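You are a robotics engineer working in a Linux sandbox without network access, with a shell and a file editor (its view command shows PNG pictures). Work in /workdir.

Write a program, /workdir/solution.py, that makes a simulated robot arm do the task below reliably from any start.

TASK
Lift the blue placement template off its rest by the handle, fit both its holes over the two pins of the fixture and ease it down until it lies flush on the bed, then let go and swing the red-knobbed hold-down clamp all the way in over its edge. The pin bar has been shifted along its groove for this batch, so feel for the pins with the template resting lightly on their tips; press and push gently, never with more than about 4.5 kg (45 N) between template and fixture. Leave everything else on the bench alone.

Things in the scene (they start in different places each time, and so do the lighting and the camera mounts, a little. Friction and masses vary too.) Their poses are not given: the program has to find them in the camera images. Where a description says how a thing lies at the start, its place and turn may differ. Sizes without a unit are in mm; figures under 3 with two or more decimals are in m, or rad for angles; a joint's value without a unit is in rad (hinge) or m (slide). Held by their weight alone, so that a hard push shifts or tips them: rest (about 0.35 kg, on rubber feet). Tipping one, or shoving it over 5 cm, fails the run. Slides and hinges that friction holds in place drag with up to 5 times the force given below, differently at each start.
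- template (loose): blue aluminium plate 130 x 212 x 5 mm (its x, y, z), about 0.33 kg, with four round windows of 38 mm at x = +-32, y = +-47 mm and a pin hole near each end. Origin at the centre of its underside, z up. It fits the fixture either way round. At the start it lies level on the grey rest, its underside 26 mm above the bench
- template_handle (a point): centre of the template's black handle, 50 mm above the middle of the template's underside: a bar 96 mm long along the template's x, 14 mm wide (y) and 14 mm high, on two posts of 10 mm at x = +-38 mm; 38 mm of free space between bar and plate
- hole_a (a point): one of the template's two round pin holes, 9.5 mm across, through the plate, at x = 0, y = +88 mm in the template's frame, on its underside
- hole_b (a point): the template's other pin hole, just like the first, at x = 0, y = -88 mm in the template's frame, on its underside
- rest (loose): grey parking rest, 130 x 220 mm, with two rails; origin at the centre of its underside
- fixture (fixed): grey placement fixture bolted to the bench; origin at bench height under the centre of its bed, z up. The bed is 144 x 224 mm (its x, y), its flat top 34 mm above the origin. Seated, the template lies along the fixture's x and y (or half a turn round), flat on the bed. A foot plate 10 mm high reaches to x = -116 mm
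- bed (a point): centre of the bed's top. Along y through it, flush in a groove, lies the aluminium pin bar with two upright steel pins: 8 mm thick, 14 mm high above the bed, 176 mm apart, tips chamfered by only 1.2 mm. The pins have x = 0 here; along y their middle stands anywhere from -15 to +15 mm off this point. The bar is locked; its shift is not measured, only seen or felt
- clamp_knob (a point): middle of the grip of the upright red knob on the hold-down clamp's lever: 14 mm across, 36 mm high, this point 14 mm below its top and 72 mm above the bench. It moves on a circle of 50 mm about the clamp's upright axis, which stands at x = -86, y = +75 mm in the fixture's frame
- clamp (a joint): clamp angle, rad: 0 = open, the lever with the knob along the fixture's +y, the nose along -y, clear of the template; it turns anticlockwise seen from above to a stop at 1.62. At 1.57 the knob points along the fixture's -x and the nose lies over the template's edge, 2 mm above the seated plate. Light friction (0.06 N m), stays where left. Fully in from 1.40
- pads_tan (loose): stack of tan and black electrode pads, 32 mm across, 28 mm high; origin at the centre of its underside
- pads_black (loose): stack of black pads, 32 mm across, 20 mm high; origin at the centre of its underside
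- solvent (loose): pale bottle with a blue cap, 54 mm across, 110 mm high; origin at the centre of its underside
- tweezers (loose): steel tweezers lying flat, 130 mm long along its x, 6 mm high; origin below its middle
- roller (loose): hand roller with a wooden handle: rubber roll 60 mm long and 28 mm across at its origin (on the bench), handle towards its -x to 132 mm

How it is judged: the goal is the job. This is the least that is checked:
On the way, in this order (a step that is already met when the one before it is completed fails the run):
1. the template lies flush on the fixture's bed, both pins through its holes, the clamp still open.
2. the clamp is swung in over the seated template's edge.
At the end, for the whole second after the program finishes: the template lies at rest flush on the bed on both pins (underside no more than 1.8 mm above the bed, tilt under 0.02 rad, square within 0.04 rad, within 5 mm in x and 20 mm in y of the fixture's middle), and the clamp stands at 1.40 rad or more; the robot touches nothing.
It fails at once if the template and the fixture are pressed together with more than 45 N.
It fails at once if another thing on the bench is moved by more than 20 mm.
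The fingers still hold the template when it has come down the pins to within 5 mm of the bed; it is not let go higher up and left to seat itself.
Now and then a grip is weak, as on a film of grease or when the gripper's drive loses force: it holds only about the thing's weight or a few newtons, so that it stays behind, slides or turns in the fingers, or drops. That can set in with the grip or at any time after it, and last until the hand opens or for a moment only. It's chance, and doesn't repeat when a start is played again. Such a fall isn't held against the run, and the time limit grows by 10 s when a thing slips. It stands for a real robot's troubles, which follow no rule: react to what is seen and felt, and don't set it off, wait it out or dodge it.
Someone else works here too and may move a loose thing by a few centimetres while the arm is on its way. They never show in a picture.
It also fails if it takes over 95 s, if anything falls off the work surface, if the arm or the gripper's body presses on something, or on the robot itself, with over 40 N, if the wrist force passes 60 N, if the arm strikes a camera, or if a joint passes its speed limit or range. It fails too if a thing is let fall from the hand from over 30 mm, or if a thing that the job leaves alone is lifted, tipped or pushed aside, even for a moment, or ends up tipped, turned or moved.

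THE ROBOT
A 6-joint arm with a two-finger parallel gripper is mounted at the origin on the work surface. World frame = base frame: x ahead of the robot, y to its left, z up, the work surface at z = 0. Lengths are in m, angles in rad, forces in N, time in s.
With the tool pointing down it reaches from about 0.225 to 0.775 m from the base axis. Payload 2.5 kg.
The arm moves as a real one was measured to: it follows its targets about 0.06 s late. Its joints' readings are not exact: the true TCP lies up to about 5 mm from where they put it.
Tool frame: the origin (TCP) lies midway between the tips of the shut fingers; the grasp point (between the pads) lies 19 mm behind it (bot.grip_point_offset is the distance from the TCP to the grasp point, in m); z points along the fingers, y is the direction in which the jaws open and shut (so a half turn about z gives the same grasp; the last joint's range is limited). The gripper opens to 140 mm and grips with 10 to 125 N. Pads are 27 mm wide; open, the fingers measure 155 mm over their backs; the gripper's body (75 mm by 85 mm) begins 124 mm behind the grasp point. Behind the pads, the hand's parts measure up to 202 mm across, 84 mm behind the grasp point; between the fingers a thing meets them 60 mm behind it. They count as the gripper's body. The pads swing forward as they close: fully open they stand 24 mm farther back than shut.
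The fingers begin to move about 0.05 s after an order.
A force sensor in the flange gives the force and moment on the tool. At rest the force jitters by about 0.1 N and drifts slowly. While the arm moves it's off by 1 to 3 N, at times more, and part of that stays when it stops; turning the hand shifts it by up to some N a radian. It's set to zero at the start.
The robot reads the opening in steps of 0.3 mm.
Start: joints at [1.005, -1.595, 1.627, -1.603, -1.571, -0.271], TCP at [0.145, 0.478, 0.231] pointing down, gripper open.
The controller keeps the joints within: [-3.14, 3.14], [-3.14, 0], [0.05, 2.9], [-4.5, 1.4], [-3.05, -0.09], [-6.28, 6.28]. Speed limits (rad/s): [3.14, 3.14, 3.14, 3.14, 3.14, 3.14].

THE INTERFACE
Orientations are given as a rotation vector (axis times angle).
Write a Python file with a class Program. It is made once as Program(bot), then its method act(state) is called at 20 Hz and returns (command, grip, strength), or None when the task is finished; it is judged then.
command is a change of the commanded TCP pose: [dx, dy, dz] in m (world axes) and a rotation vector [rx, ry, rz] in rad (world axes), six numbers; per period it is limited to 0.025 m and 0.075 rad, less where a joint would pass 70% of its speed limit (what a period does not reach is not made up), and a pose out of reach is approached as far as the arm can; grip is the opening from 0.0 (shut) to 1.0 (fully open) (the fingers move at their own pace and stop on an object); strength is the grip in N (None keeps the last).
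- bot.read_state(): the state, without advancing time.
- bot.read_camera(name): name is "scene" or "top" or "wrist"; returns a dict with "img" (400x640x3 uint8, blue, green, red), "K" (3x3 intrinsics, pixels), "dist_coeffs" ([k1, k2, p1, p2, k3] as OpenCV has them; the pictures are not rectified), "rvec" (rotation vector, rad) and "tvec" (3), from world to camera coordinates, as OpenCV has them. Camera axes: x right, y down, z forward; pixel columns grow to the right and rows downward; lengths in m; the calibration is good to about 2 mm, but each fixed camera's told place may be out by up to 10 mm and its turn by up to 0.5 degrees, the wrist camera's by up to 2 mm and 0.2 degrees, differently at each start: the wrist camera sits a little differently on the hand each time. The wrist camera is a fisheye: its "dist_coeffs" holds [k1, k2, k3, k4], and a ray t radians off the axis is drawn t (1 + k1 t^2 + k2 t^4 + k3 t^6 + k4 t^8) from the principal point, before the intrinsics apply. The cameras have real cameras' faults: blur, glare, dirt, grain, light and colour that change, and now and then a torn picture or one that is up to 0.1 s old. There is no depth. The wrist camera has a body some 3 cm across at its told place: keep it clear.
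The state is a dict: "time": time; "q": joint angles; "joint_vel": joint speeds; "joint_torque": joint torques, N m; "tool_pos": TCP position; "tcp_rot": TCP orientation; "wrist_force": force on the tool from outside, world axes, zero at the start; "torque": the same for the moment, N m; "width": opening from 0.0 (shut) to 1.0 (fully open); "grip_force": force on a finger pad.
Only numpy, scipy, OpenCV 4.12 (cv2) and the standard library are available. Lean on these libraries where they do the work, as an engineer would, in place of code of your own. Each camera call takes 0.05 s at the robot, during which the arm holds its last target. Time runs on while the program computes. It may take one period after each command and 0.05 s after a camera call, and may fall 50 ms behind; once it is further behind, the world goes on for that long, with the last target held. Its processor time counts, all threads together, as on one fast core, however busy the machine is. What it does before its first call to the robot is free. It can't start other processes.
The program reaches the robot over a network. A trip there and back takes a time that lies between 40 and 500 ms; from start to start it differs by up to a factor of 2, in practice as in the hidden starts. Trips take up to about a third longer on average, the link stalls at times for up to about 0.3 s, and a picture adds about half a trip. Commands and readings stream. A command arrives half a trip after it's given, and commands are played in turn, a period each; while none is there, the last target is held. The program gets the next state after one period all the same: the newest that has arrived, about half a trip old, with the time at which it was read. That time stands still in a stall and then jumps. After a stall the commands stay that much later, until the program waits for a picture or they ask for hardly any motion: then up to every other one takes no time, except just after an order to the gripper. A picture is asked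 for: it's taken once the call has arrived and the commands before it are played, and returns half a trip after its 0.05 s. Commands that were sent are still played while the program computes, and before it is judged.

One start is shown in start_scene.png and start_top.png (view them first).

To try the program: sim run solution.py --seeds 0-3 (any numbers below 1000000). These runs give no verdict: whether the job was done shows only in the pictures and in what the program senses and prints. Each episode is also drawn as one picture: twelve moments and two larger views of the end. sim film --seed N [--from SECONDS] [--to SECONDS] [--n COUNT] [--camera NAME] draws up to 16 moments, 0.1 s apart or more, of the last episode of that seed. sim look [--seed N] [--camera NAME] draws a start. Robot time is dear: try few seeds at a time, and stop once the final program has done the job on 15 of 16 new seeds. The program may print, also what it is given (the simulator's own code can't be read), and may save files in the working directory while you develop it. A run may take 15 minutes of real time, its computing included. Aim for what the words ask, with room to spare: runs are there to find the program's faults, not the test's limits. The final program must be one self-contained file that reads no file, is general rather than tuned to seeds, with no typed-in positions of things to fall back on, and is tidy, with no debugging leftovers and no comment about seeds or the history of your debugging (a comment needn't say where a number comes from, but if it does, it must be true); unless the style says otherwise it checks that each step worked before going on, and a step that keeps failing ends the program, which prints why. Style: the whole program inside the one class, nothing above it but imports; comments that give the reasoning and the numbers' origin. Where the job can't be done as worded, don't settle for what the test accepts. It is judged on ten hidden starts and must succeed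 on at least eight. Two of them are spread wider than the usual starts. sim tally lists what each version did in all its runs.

View /workdir/start_scene.png

View /workdir/start_top.png

```bash
cd /workdir; ls -la; sim --help; sim run --help; sim look --help; sim film --help; nproc; python3 -V; python3 -c "import numpy, scipy, cv2; print(numpy.__version__, scipy.__version__, cv2.__version__)"
```

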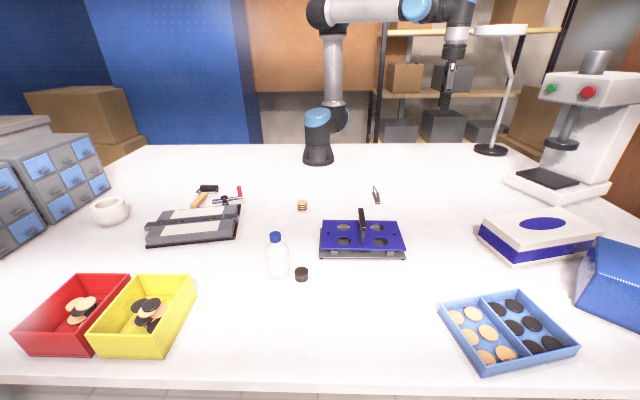

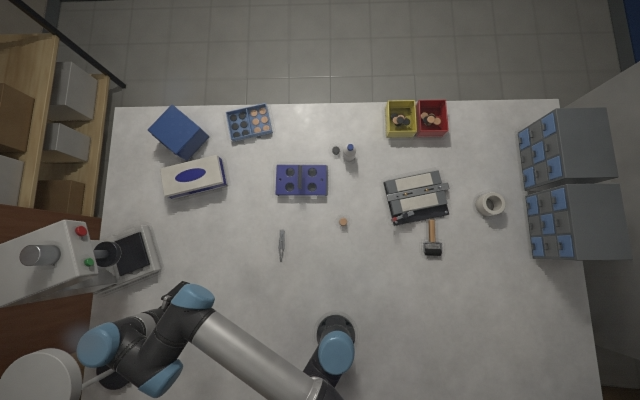

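```text
total 604
drwxr-xr-x  3 agent agent   4096 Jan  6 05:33 .
drwxr-xr-x 23 root  root    4096 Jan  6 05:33 ..
drwxr-xr-x  2 agent agent   4096 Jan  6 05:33 pics
-rw-r--r--  1 agent agent 333305 Jan  1  1970 start_scene.png
-rw-r--r--  1 agent agent 269575 Jan  1  1970 start_top.png
usage: sim [-h] {run,look,film,tally} ...

positional arguments:
  {run,look,film,tally}

options:
  -h, --help            show this help message and exit
usage: sim run [-h] [--seeds SEEDS] [--film] program

positional arguments:
  program

options:
  -h, --help     show this help message and exit
  --seeds SEEDS
  --film
usage: sim look [-h] [--seed SEED] [--camera CAMERA]

options:
  -h, --help       show this help message and exit
  --seed SEED
  --camera CAMERA
usage: sim film [-h] [--seed SEED] [--from START] [--to STOP] [--n N]
                [--camera CAMERA]

options:
  -h, --help       show this help message and exit
  --seed SEED
  --from START
  --to STOP
  --n N
  --camera CAMERA
4
Python 3.13.15
2.3.5 1.16.1 4.12.0
```

```bash
cd /workdir; for s in 0 1 2 3 4 5; do sim look --seed $s --camera top; done; sim look --seed 0 --camera wrist; sim look --seed 0;  ls pics; sim tally
```

```text
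picture: /workdir/pics/look_1.png
picture: /workdir/pics/look_2.png
picture: /workdir/pics/look_3.png
picture: /workdir/pics/look_4.png
picture: /workdir/pics/look_5.png
picture: /workdir/pics/look_6.png
picture: /workdir/pics/look_7.png
picture: /workdir/pics/look_8.png
look_1.png
look_2.png
look_3.png
look_4.png
look_5.png
look_6.png
look_7.png
look_8.png
no runs yet
```

```bash
cd /workdir; python3 -c "
import cv2,numpy as np
I=[cv2.imread(f'pics/look_{i}.png') for i in range(1,9)]
print([i.shape for i in I])
I=[cv2.resize(i,(640,400)) for i in I]
cv2.imwrite('m.png',np.vstack([np.hstack(I[i:i+2]) for i in range(0,8,2)]))"
```

View /workdir/m.png

```text
[(400, 640, 3), (400, 640, 3), (400, 640, 3), (400, 640, 3), (400, 640, 3), (400, 640, 3), (400, 640, 3), (400, 640, 3)]
```

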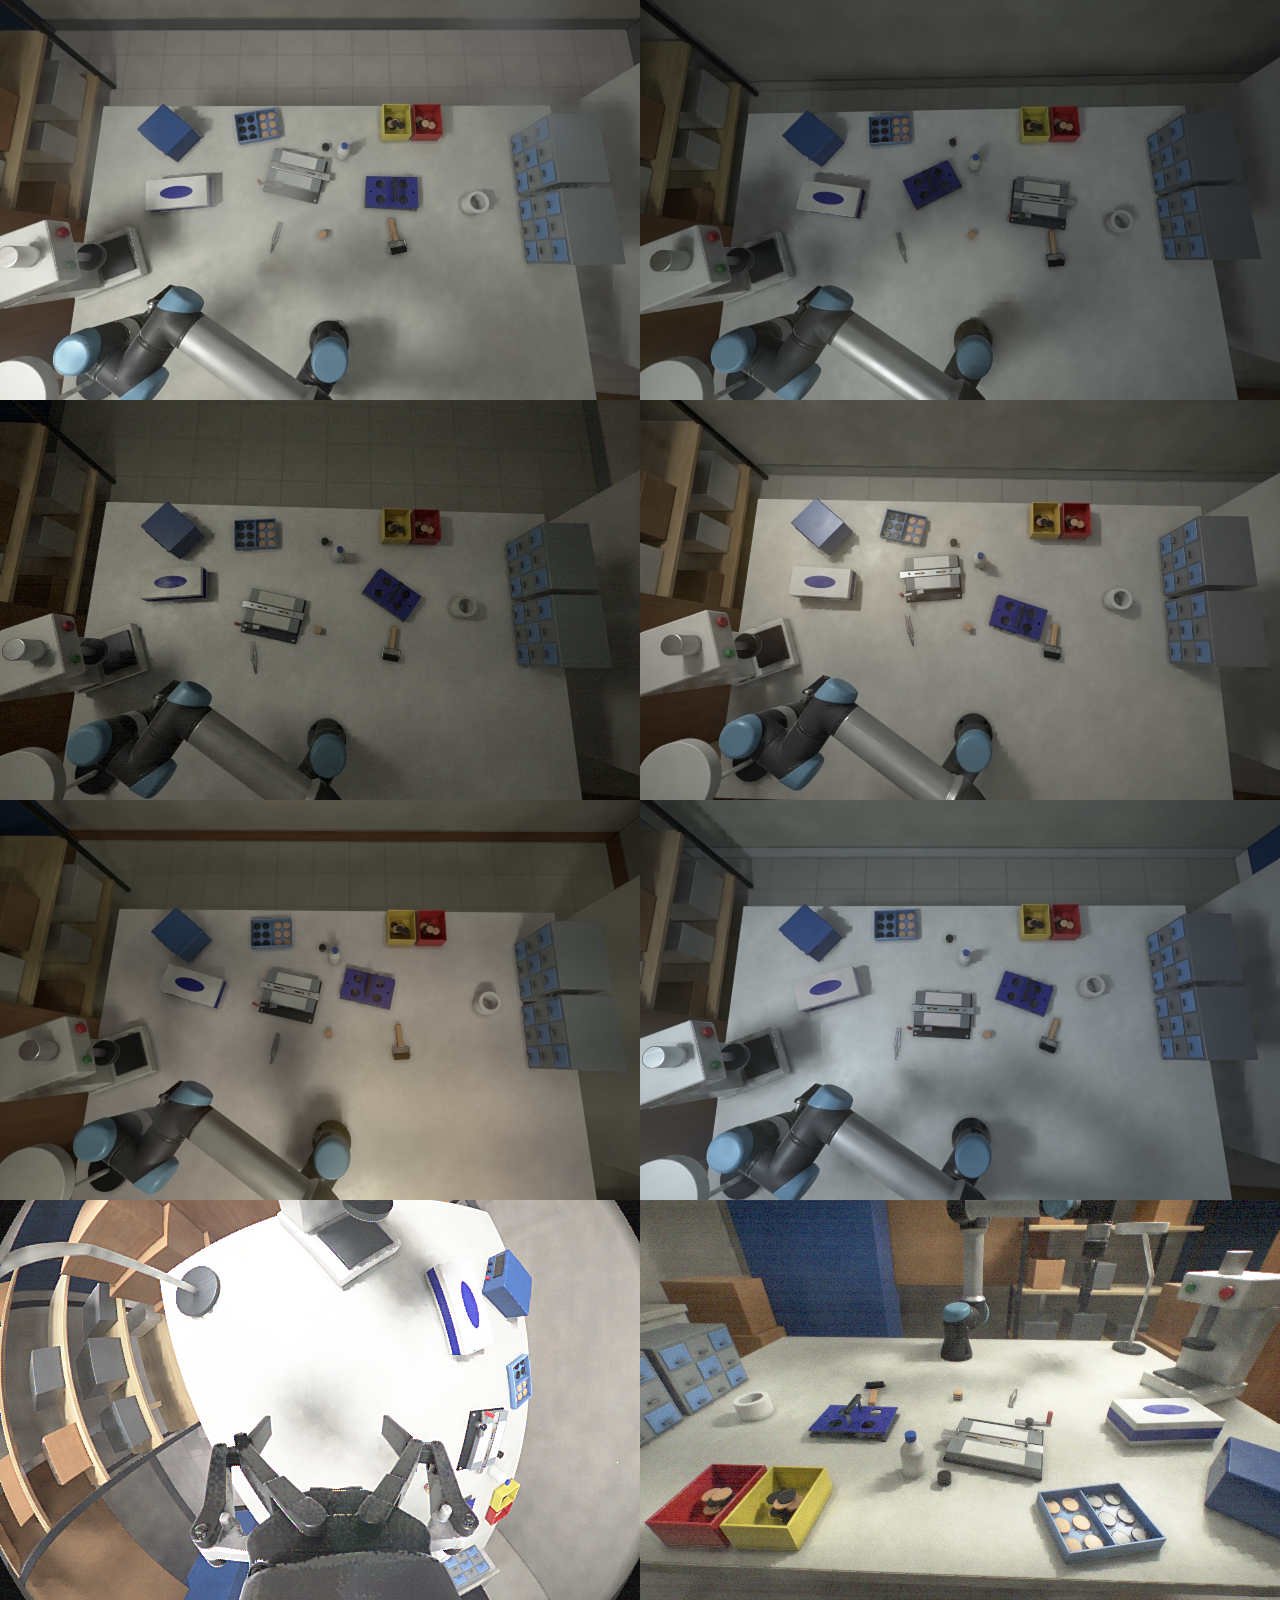

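```bash
cd /workdir; mkdir -p d; cat > ex0.py <<'E'
import numpy as np, cv2, pickle, time
from scipy.spatial.transform import Rotation as Rot
class Program:
    def __init__(s,bot):
        s.bot=bot
        st=bot.read_state(); print(st, bot.grip_point_offset, [a for a in dir(bot) if a[0]!='_'])
        D={'st':st}
        for n in ('top','scene','wrist'):
            c=bot.read_camera(n); D[n]=c
            print(n,{k:v for k,v in c.items() if k!='img'}, bot.read_state()['time'])
        R=Rot.from_rotvec(st['tcp_rot']).as_matrix(); Rc=Rot.from_rotvec(np.ravel(c['rvec'])).as_matrix()
        print(R, 'cam in tool', R.T@(-Rc.T@np.ravel(c['tvec'])-st['tool_pos']), R.T@Rc.T)
        pickle.dump(D,open(f'd/a_{int(time.time()*1000)}.pkl','wb'))
    def act(s,st): return None
E
sim run ex0.py --seeds 0; ls d
```

```text
seed 0: ran (1.74 s)
  peaks (forces smoothed over 0.04 s; joint_speed as a share of its limit): {'wrist_N': 0.02, 'joint_speed': 0.0}
  printed:
    {'time': 0.0, 'q': array([ 1.0047  , -1.5945  ,  1.627212, -1.6035  , -1.5708  , -0.27132 ]), 'joint_vel': array([ 1.85635581e-03, -1.14416510e-03, -4.54041989e-03, -1.09173007e-03,
           -3.69674401e-03,  3.35927125e-05]), 'joint_torque': array([ 3.86712105e-02, -2.26017610e+01, -2.36902686e+01, -2.68028581e+00,
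            5.79422554e-03,  1.90285404e-02]), 'tool_pos': array([0.14526826, 0.47843648, 0.23119296]), 'tcp_rot': array([ 2.52358152e+00,  1.87112276e+00, -1.01414769e-05]), 'wrist_force': array([0., 0., 0.]), 'torque': array([-5.66847797e-05, -7.97572960e-04,  4.82460178e-04]), 'grip_force': 0.0, 'width': 1.0001} 0.0188 ['MotionError', 'grip_point_offset', 'read_camera', 'read_state']
    top {'K': array([[290.2,   0. , 323.4],
           [  0. , 290.2, 203. ],
           [  0. ,   0. ,   1. ]]), 'dist_coeffs': array([0., 0., 0., 0., 0.]), 'rvec': array([ 2.11662205, -2.13791952,  0.19627838]), 'tvec': array([0.02430513, 0.53684849, 1.11987031])} 0.1167
    scene {'K': array([[273.2962963,   0.       , 319.5      ],
           [  0.       , 273.2962963, 199.5      ],
           [  0.       ,   0.       ,   1.       ]]), 'dist_coeffs': array([-0.0058,  0.0002,  0.    ,  0.    ,  0.    ]), 'rvec': array([ 1.55470781,  1.61241447, -0.92391882]), 'tvec': array([-0.01794586, -0.1964964 ,  1.29896004])} 0.2583
    wrist {'K': array([[172.96666667,   0.        , 319.5       ],
           [  0.        , 172.96666667, 199.5       ],
           [  0.        ,   0.        ,   1.        ]]), 'dist_coeffs': array([ 0.1158, -0.0274,  0.    ,  0.    ]), 'rvec': array([-2.86791839,  0.42533144,  0.05142137]), 'tvec': array([0.00869063, 0.45313897, 0.58080229])} 0.4083
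    [[ 2.90525832e-01  9.56867149e-01 -1.36581600e-06]
     [ 9.56867149e-01 -2.90525832e-01 -8.99791618e-06]
     [-9.00661524e-06  1.30722262e-06 -1.00000000e+00]] cam in tool [ 0.08021311 -0.00916979 -0.22268346] [[ 3.78530097e-04 -9.70279082e-01 -2.41988347e-01]
     [ 9.99999771e-01  2.31349847e-04  6.36626081e-04]
     [-5.61721002e-04 -2.41988532e-01  9.70278947e-01]]
1 run
a_1799213640997.pkl
```

```bash
cd /workdir; cat > ex1.py <<'E'
import numpy as np, cv2, pickle, time
from scipy.spatial.transform import Rotation as Rot
class Program:
    def __init__(s,bot):
        s.bot=bot; s.g=s.run(); s.D=[]; s.st=bot.read_state(); s.p=s.st['tool_pos'].copy(); s.R=Rot.from_rotvec(s.st['tcp_rot']); s.grip=1.; s.log=[]
    def back(s,c,u,z):
        R=Rot.from_rotvec(c['rvec']).as_matrix(); o=-R.T@c['tvec']; d=R.T@np.linalg.solve(c['K'],[u[0],u[1],1]); return o+d*(z-o[2])/d[2]
    def move(s,p,yaw,T):
        R=Rot.from_euler('z',yaw)*Rot.from_euler('x',np.pi)
        dp=np.array(p)-s.p; dr=(R*s.R.inv()).as_rotvec(); n=int(T*20); f=lambda t:t*t*(3-2*t)
        for i in range(n):
            k=f((i+1)/n)-f(i/n); yield np.r_[dp*k,dr*k]
        s.p=np.array(p); s.R=R
        for i in range(8): yield np.zeros(6)
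    def snap(s,tag,n='wrist'):
        c=s.bot.read_camera(n); s.D.append((tag,c,s.bot.read_state())); return c
    def run(s):
        c=s.snap('top','top')
        t=s.back(c,(392,192),.031); f=s.back(c,(299,174),.034); print(t,f)
        fy=-.24
        yield from s.move([f[0]-.03,f[1],.23],fy,2.5); s.snap('f0')
        yield from s.move([f[0]-.03,f[1],.13],fy,1); s.snap('f1')
        s.grip=0.
        yield from s.move([f[0]-.0,f[1],.10],fy,1); s.snap('f2')
        yield from s.move([f[0]-.0,f[1],.065],fy,1); s.snap('f3')
        yield from s.move([f[0]-.0,f[1],.16],fy,1)
        s.grip=.45
        yield from s.move([t[0],t[1],.16],0,1.5); s.snap('t0')
        yield from s.move([t[0],t[1],.11],0,1); s.snap('t1')
        print(s.p,s.st['tool_pos'],s.st['q'])
        pickle.dump((s.D,s.log),open('d/ex1.pkl','wb'))
    def act(s,st):
        s.st=st; s.log.append((st,s.p))
        c=next(s.g,None)
        return None if c is None else (c,s.grip,40)
E
sim run ex1.py --seeds 0; python3 -c "
import pickle,cv2,numpy as np
D,L=pickle.load(open('d/ex1.pkl','rb'))
I=[d[1]['img'] for d in D[1:]]
cv2.imwrite('m.png',np.vstack([np.hstack(I[i:i+2]) for i in range(0,6,2)]))"
```

View /workdir/m.png

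```text
seed 0: ran (14.14 s)
  peaks (forces smoothed over 0.04 s; joint_speed as a share of its limit): {'wrist_N': 1.35, 'joint_speed': 0.28}
  printed:
    [ 0.58363768 -0.26422967  0.031     ] [0.66332015 0.11902526 0.034     ]
    [ 0.58363768 -0.26422967  0.11      ] [ 0.58364124 -0.26421717  0.10999847] [-0.63582  -1.21164   1.488156 -1.847316 -1.570788 -0.63582 ]
seed 0 drawn, picture: /workdir/pics/film_2_0.png
1 run
```

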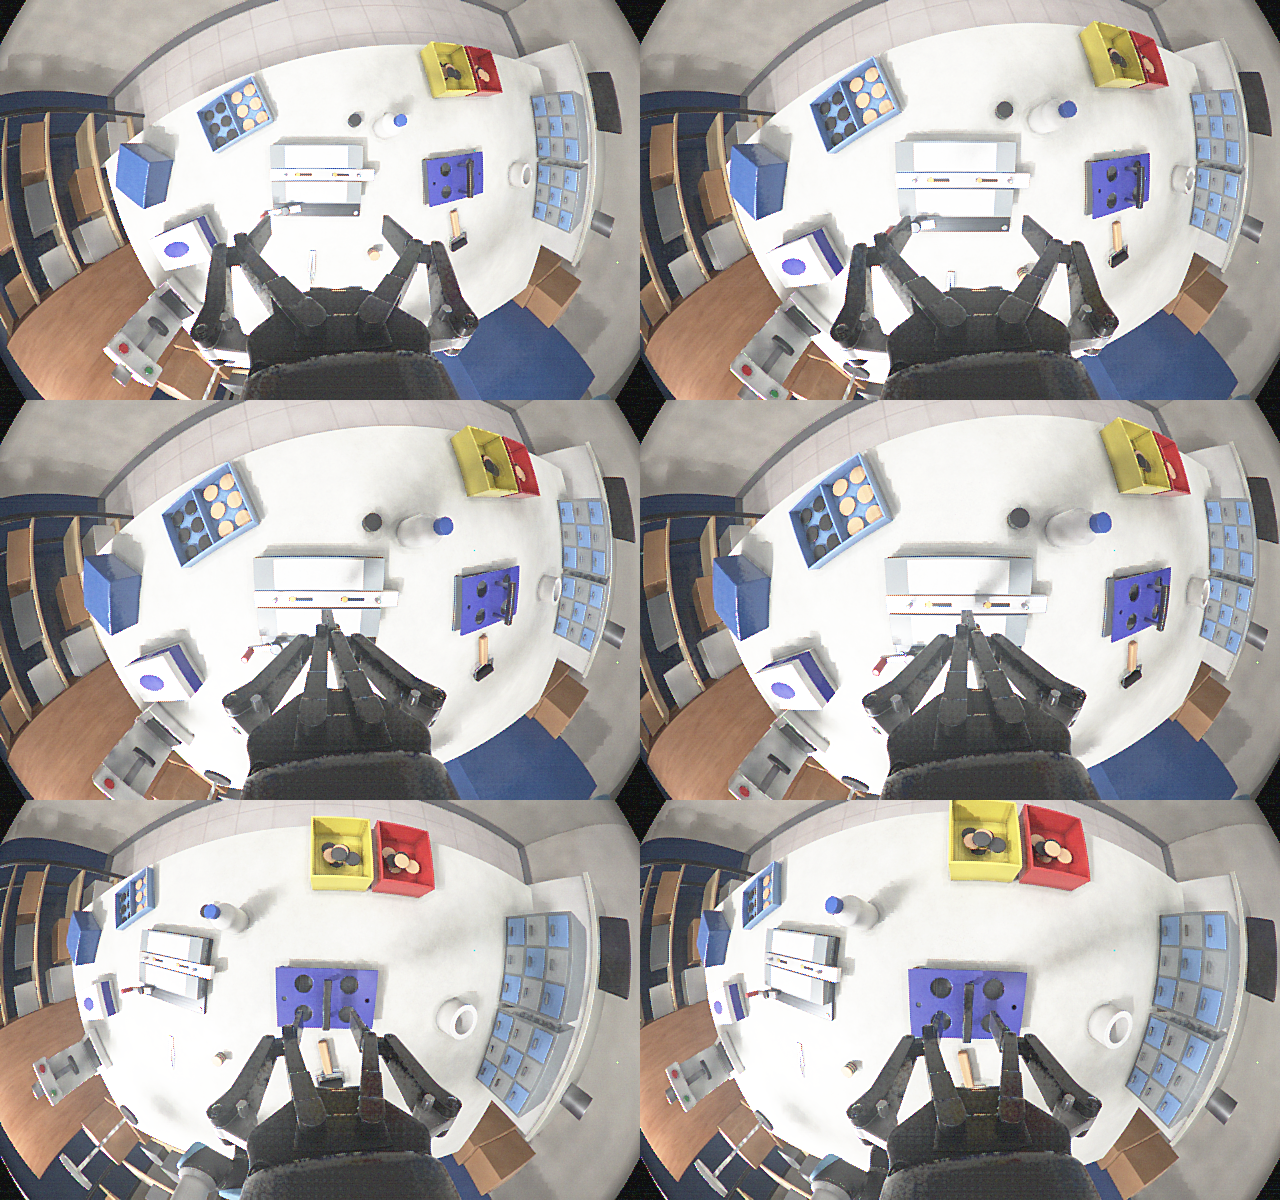

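```bash
cd /workdir; cat > u.py <<'E'
import pickle,cv2,numpy as np
from scipy.spatial.transform import Rotation as Rot
def proj(c,P):
    P=np.asarray(P,float).reshape(-1,1,3)
    if len(c['dist_coeffs'])==4: return cv2.fisheye.projectPoints(P,c['rvec'],c['tvec'],c['K'],c['dist_coeffs'])[0].reshape(-1,2)
    return cv2.projectPoints(P,c['rvec'],c['tvec'],c['K'],c['dist_coeffs'])[0].reshape(-1,2)
def rect(c,x,y,yaw,z,h=.15,res=.0004,hx=None):
    hx=hx or h
    a=np.arange(hx,-hx-1e-9,-res); b=np.arange(h,-h-1e-9,-res); X,Y=np.meshgrid(a,b,indexing='ij')
    P=np.stack([x+np.cos(yaw)*X-np.sin(yaw)*Y,y+np.sin(yaw)*X+np.cos(yaw)*Y,X*0+z],-1)
    u=proj(c,P).reshape(*X.shape,2).astype(np.float32)
    return cv2.remap(c['img'],u,None,cv2.INTER_CUBIC)
E
python3 -c "
from u import *
D,L=pickle.load(open('d/ex1.pkl','rb'))
I=[rect(d[1],.663,.119,-.24,.034) for d in (D[0],D[2],D[4])]+[rect(D[6][1],.5836,-.264,0,.031)]
cv2.imwrite('m.png',np.vstack([np.hstack(I[i:i+2]) for i in range(0,4,2)]))
cv2.imwrite('m2.png',cv2.resize(D[4][1]['img'][140:290,220:420],None,fx=7,fy=7,interpolation=cv2.INTER_NEAREST))
"
```

View /workdir/m.png

View /workdir/m2.png

View /workdir/pics/film_2_0.png

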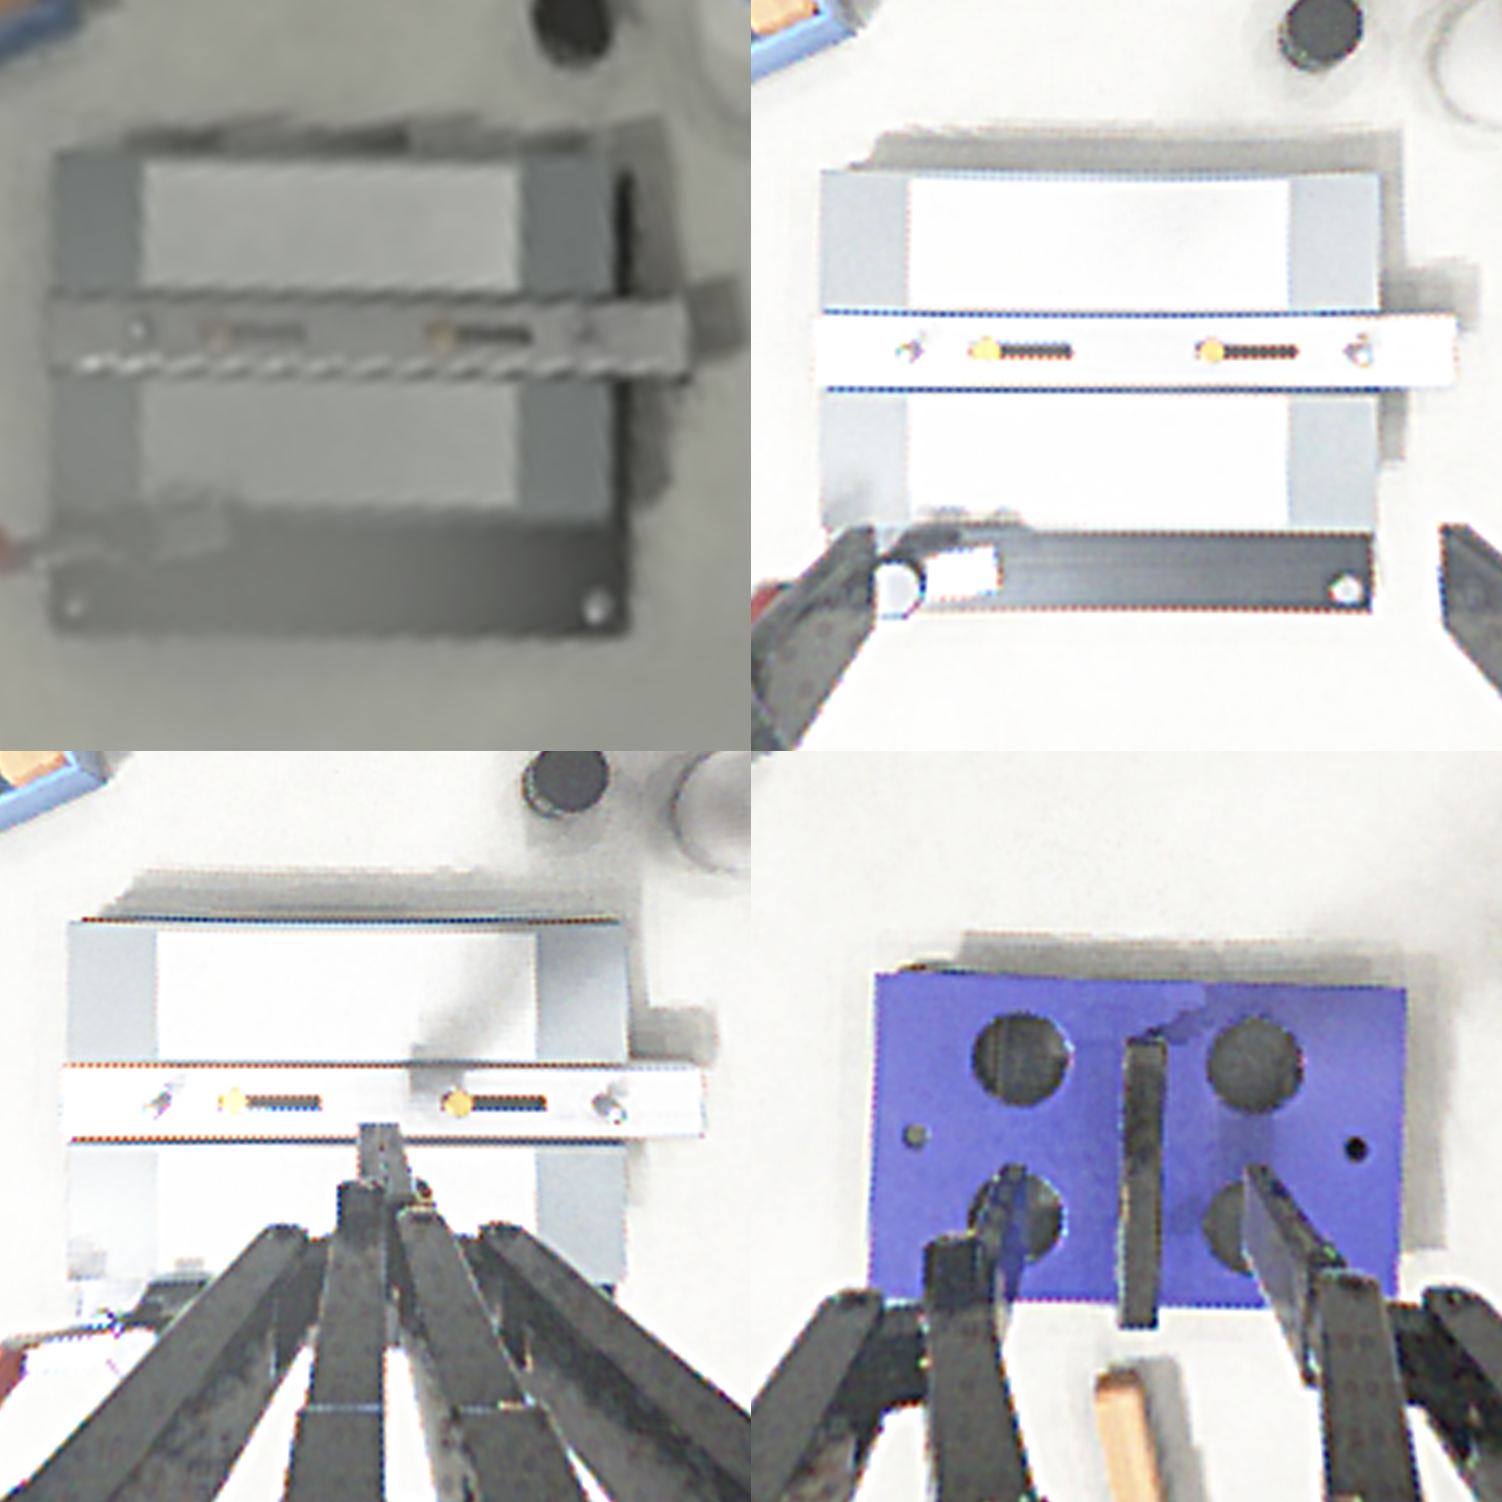

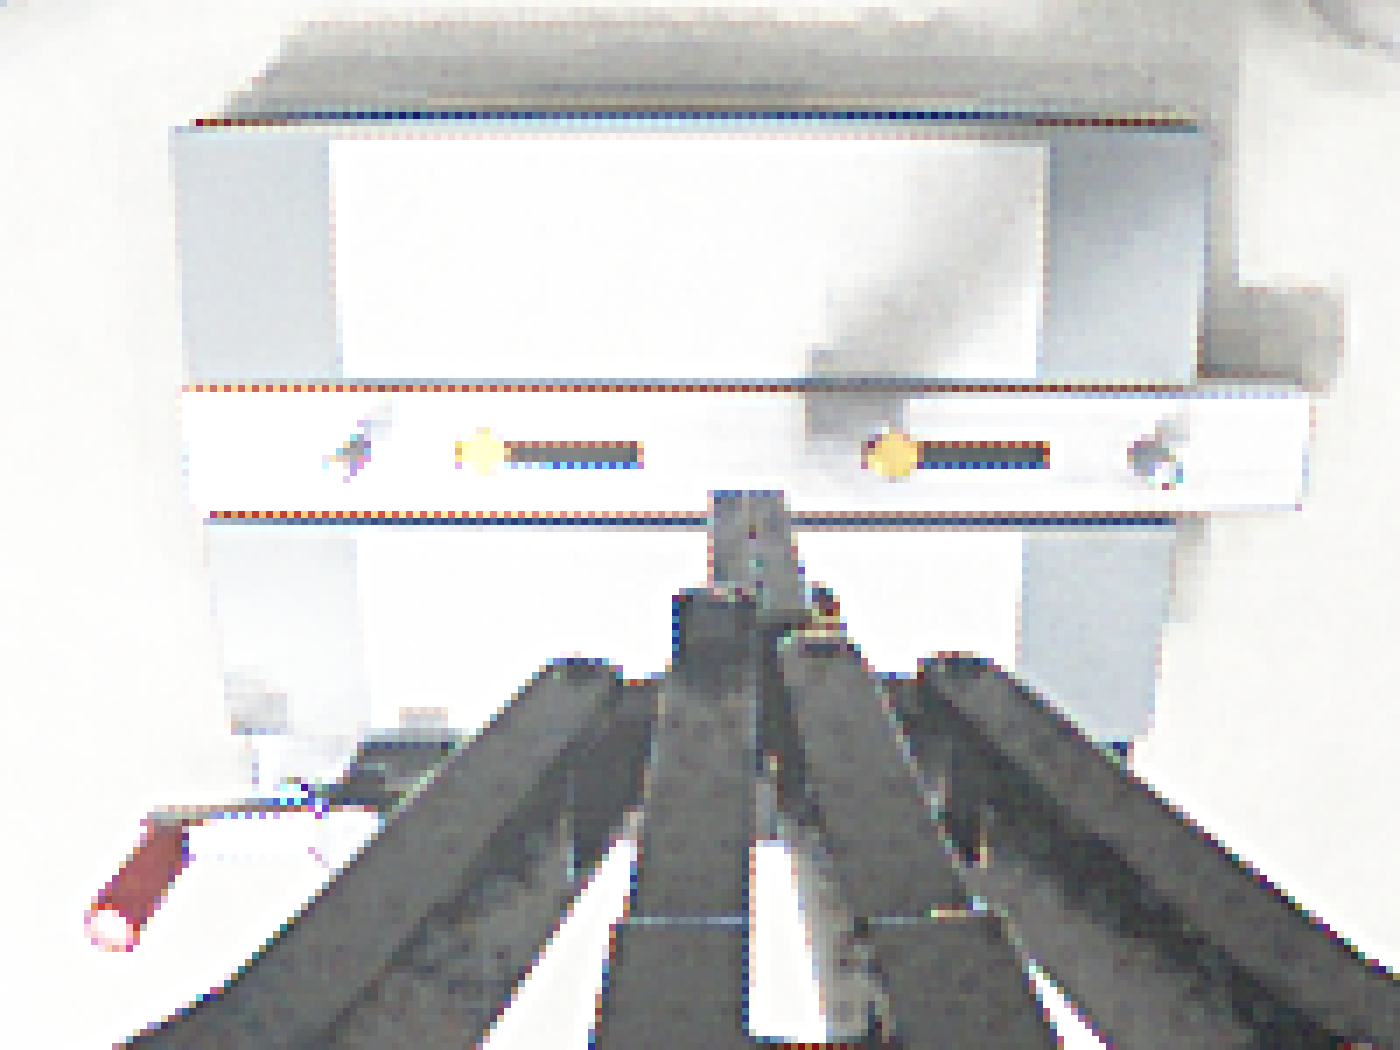

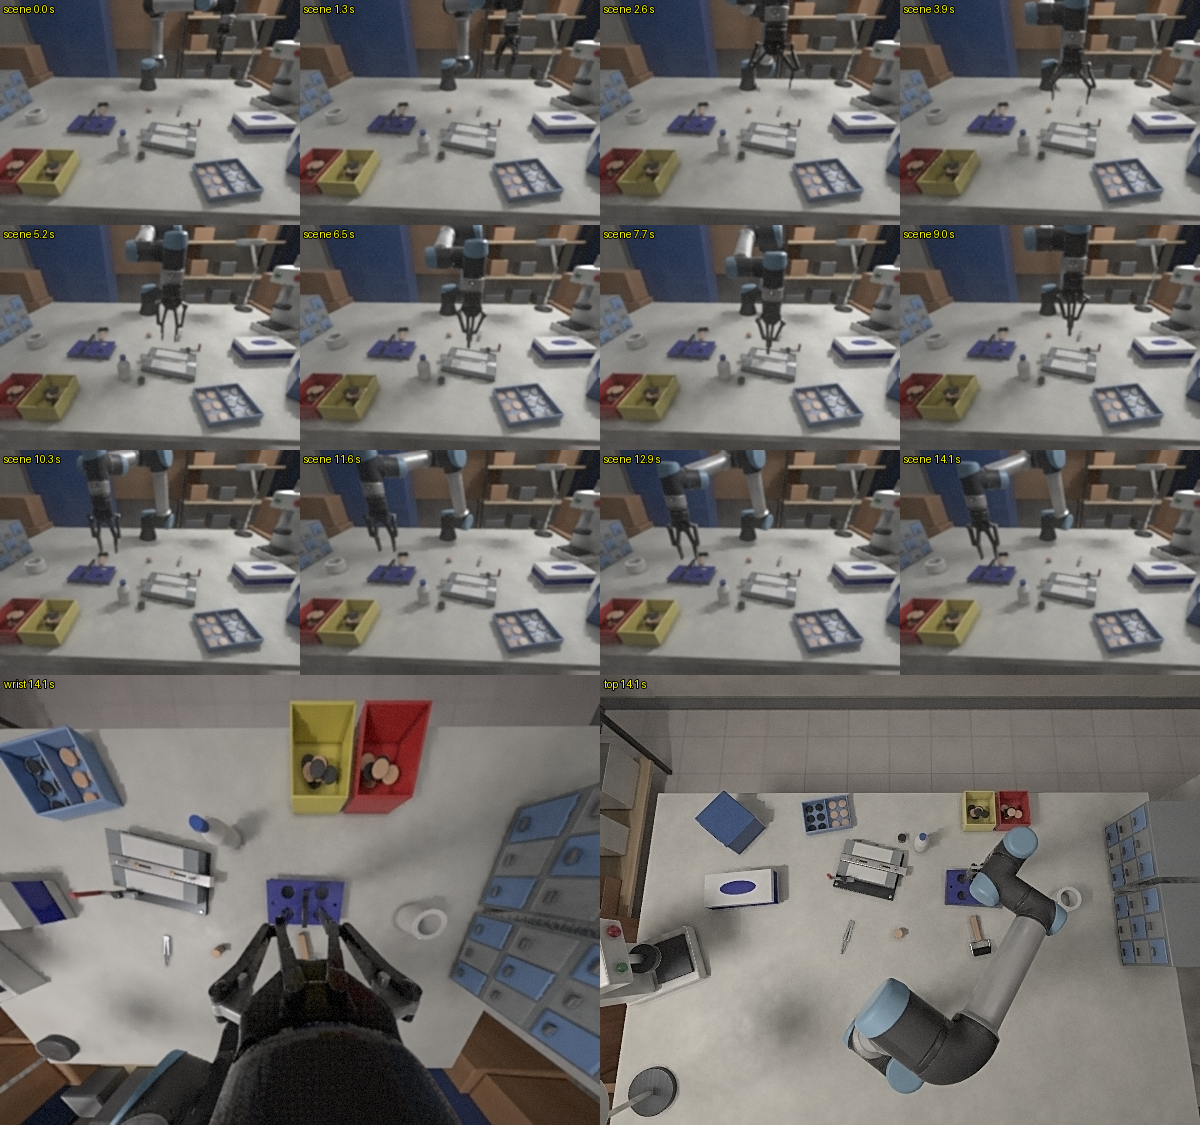

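```bash
cd /workdir; for s in $(seq 6 35); do p=$(sim look --seed $s --camera top | awk '{print $2}'); cp $p d/top_$s.png; done; for s in 0 1 2 3 4 5; do cp pics/look_$((s+1)).png d/top_$s.png; done
cat > co.py <<'E'
from u import *
import time
def seg(a,b,z,step=.004):
    # brighter side is to the left of a->b
    a=np.array(a)*1e-3;b=np.array(b)*1e-3;L=np.linalg.norm(b-a);n=max(1,int(round(L/step)));t=(np.arange(n)+.5)/n;d=(b-a)/L
    return np.c_[a+np.outer(t,b-a),np.full(n,z*1e-3),np.tile([-d[1],d[0],0],(n,1))]
def box(x0,x1,y0,y1,z): return np.vstack([seg((x0,y0),(x1,y0),z),seg((x1,y0),(x1,y1),z),seg((x1,y1),(x0,y1),z),seg((x0,y1),(x0,y0),z)])
def ring(x,y,r,z):
    n=max(8,int(r*1.5));a=np.arange(n)*2*np.pi/n;d=np.c_[np.cos(a),np.sin(a),0*a]
    return np.c_[(np.array([x,y,z])+r*d)*1e-3,d]
T=np.vstack([box(-65,65,-106,106,5)]+[ring(x,y,19,5) for x in(-32,32) for y in(-47,47)])
F=np.vstack([box(17,68.5,-76,76,34),box(-68.5,-17,-76,76,34),seg((-116,-118),(-116,118),10),seg((-116,118),(-16,118),10),seg((-16,-118),(-116,-118),10),seg((16,112),(72,112),34),seg((72,-112),(16,-112),34)])
def field(img,kind):
    f=img.astype(np.float32)
    if kind=='t': return (f[...,0]-np.maximum(f[...,1],f[...,2]))/(f[...,0]+20)
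    return np.log(f.mean(2)+15)
def search(c,M,kind,cx,cy,half,z,turn,res=.004):
    a=np.arange(-half,half,res);X,Y=np.meshgrid(cx+a,cy+a)
    u=proj(c,np.stack([X,Y,X*0+z],-1)).reshape(*X.shape,2).astype(np.float32)
    f=cv2.remap(field(c['img'],kind),u,None,cv2.INTER_LINEAR,borderMode=cv2.BORDER_REPLICATE)
    f=cv2.GaussianBlur(f,(0,0),.8)
    g=np.dstack([cv2.Sobel(f,-1,1,0),cv2.Sobel(f,-1,0,1)])/8
    g/=np.sqrt((g**2).sum(2,keepdims=True)+.02**2)
    r=int(.17/res);best=np.full(f.shape,-1.);ang=np.zeros(f.shape)
    for th in np.arange(0,turn,.06):
        R=Rot.from_euler('z',th).as_matrix()[:2,:2];p=np.rint(M[:,:2]@R.T/res).astype(int)+r
        k=np.zeros((2*r+1,2*r+1,2),np.float32);np.add.at(k,(p[:,1],p[:,0]),M[:,3:5]@R.T/len(M))
        s=cv2.matchTemplate(g,k,cv2.TM_CCORR)
        s=np.pad(s,r,constant_values=-1);m=s>best;best[m]=s[m];ang[m]=th
    out=[]
    for _ in range(2):
        i=np.unravel_index(best.argmax(),best.shape);out.append((X[i],Y[i],(ang[i]+turn/2)%turn-turn/2,best[i]));best[np.hypot(X-X[i],Y-Y[i])<.06]=-1
    return out
if __name__=='__main__':
    D,L=pickle.load(open('d/ex1.pkl','rb'));c=dict(D[0][1]);np.set_printoptions(precision=2,suppress=True);I=[]
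    for s in range(36):
        c['img']=cv2.imread(f'd/top_{s}.png');t0=time.process_time()
        t=search(c,T,'t',.5,0,.7,.031,np.pi);f=search(c,F,'f',.5,0,.7,.034,2*np.pi)
        print(s,np.array(t[0]),round(t[1][3],2),np.array(f[0]),round(f[1][3],2),round(time.process_time()-t0,2))
        im=cv2.convertScaleAbs(c['img'],alpha=1.4)
        for M,p in((T,t[0]),(F,f[0])):
            for q in proj(c,M[::3,:3]@Rot.from_euler('z',p[2]).as_matrix().T+[p[0],p[1],0]): im[int(q[1]+.5),int(q[0]+.5)]=(0,255,0)
        I.append(im[100:280,210:470])
    cv2.imwrite('m.png',np.vstack([np.hstack(I[i:i+6]) for i in range(0,36,6)]))
E
python3 co.py
```

View /workdir/m.png

```text
0 [ 0.59 -0.26 -0.02  0.96] 0.5 [ 0.68  0.13 -0.28  0.78] 0.49 0.96
1 [0.62 0.15 0.48 0.94] 0.48 [ 0.56 -0.29 -0.16  0.84] 0.54 0.84
2 [ 0.58 -0.26 -0.62  0.95] 0.51 [ 0.51  0.22 -0.22  0.8 ] 0.57 0.89
3 [ 0.48 -0.2  -0.32  0.96] 0.45 [0.67 0.15 0.06 0.76] 0.51 0.85
4 [ 0.6  -0.16 -0.26  0.96] 0.52 [ 0.6   0.15 -0.22  0.86] 0.61 0.85
5 [ 0.58 -0.23 -0.38  0.95] 0.46 [ 0.52  0.1  -0.04  0.9 ] 0.61 0.85
6 [ 0.54 -0.26 -0.02  0.95] 0.48 [ 0.5   0.14 -0.1   0.81] 0.61 0.85
7 [ 0.56 -0.25  0.42  0.97] 0.49 [ 0.59  0.19 -0.28  0.69] 0.57 0.85
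8 [ 0.56 -0.19 -0.44  0.96] 0.49 [0.62 0.24 0.12 0.81] 0.56 0.84
9 [ 0.55  0.24 -0.02  0.95] 0.5 [ 0.62 -0.15  0.18  0.87] 0.58 0.86
10 [ 0.56 -0.15 -0.14  0.96] 0.49 [ 0.66  0.11 -0.22  0.79] 0.54 0.86
11 [ 0.59 -0.26 -0.38  0.95] 0.5 [ 0.47  0.11 -0.22  0.9 ] 0.57 0.84
12 [ 0.54 -0.24 -0.38  0.94] 0.47 [ 0.51  0.3  -0.16  0.61] 0.51 0.84
13 [0.62 0.2  0.06 0.92] 0.42 [ 0.6  -0.26 -0.1   0.72] 0.56 0.85
14 [0.56 0.3  0.06 0.95] 0.47 [ 0.69 -0.17  0.12  0.6 ] 0.52 0.88
15 [ 0.69 -0.14  0.06  0.94] 0.48 [ 0.56  0.15 -0.22  0.8 ] 0.6 0.88
16 [ 0.56 -0.26 -0.08  0.95] 0.51 [0.61 0.15 0.12 0.79] 0.55 0.87
17 [ 0.57 -0.36 -0.38  0.96] 0.47 [ 0.53  0.1  -0.1   0.87] 0.64 0.85
18 [ 0.58  0.17 -0.2   0.97] 0.46 [ 0.7  -0.2  -0.28  0.67] 0.56 0.85
19 [ 0.53 -0.23 -0.14  0.95] 0.49 [0.51 0.28 0.   0.79] 0.56 0.88
20 [ 0.49 -0.27 -0.38  0.94] 0.46 [ 0.51  0.14 -0.22  0.86] 0.6 0.84
21 [ 0.62 -0.21  0.12  0.96] 0.49 [ 0.49  0.11 -0.22  0.77] 0.57 0.85
22 [ 0.61  0.18 -0.14  0.91] 0.49 [ 0.59 -0.28  0.24  0.77] 0.52 0.84
23 [ 0.58 -0.26 -0.44  0.93] 0.44 [ 0.71  0.2  -0.22  0.79] 0.5 0.85
24 [ 0.66 -0.21 -0.02  0.97] 0.48 [0.56 0.12 0.06 0.81] 0.55 0.85
25 [ 0.54 -0.14  0.06  0.95] 0.49 [ 0.52  0.2  -0.04  0.74] 0.55 0.84
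26 [ 0.64 -0.22 -0.32  0.94] 0.42 [0.62 0.25 0.06 0.84] 0.56 0.85
27 [ 0.68  0.12 -0.26  0.96] 0.47 [ 0.54 -0.18 -0.1   0.85] 0.52 0.83
28 [ 0.53 -0.29 -0.08  0.94] 0.49 [ 0.54  0.14 -0.28  0.79] 0.6 0.84
29 [ 0.57 -0.34 -0.08  0.97] 0.5 [ 0.48  0.08 -0.1   0.76] 0.54 0.81
30 [ 0.53 -0.21 -0.5   0.95] 0.49 [0.6  0.14 0.06 0.84] 0.56 0.83
31 [ 0.61  0.21 -0.2   0.96] 0.46 [ 0.62 -0.15 -0.04  0.85] 0.55 0.85
32 [ 0.58 -0.32 -0.2   0.95] 0.47 [0.67 0.24 0.   0.64] 0.52 0.84
33 [ 0.53 -0.21 -0.44  0.96] 0.44 [0.61 0.14 0.06 0.81] 0.53 0.87
34 [ 0.6  -0.26 -0.02  0.92] 0.51 [0.54 0.18 0.06 0.75] 0.53 0.88
35 [ 0.56 -0.14  0.    0.96] 0.46 [0.59 0.23 0.06 0.85] 0.6 0.9
```

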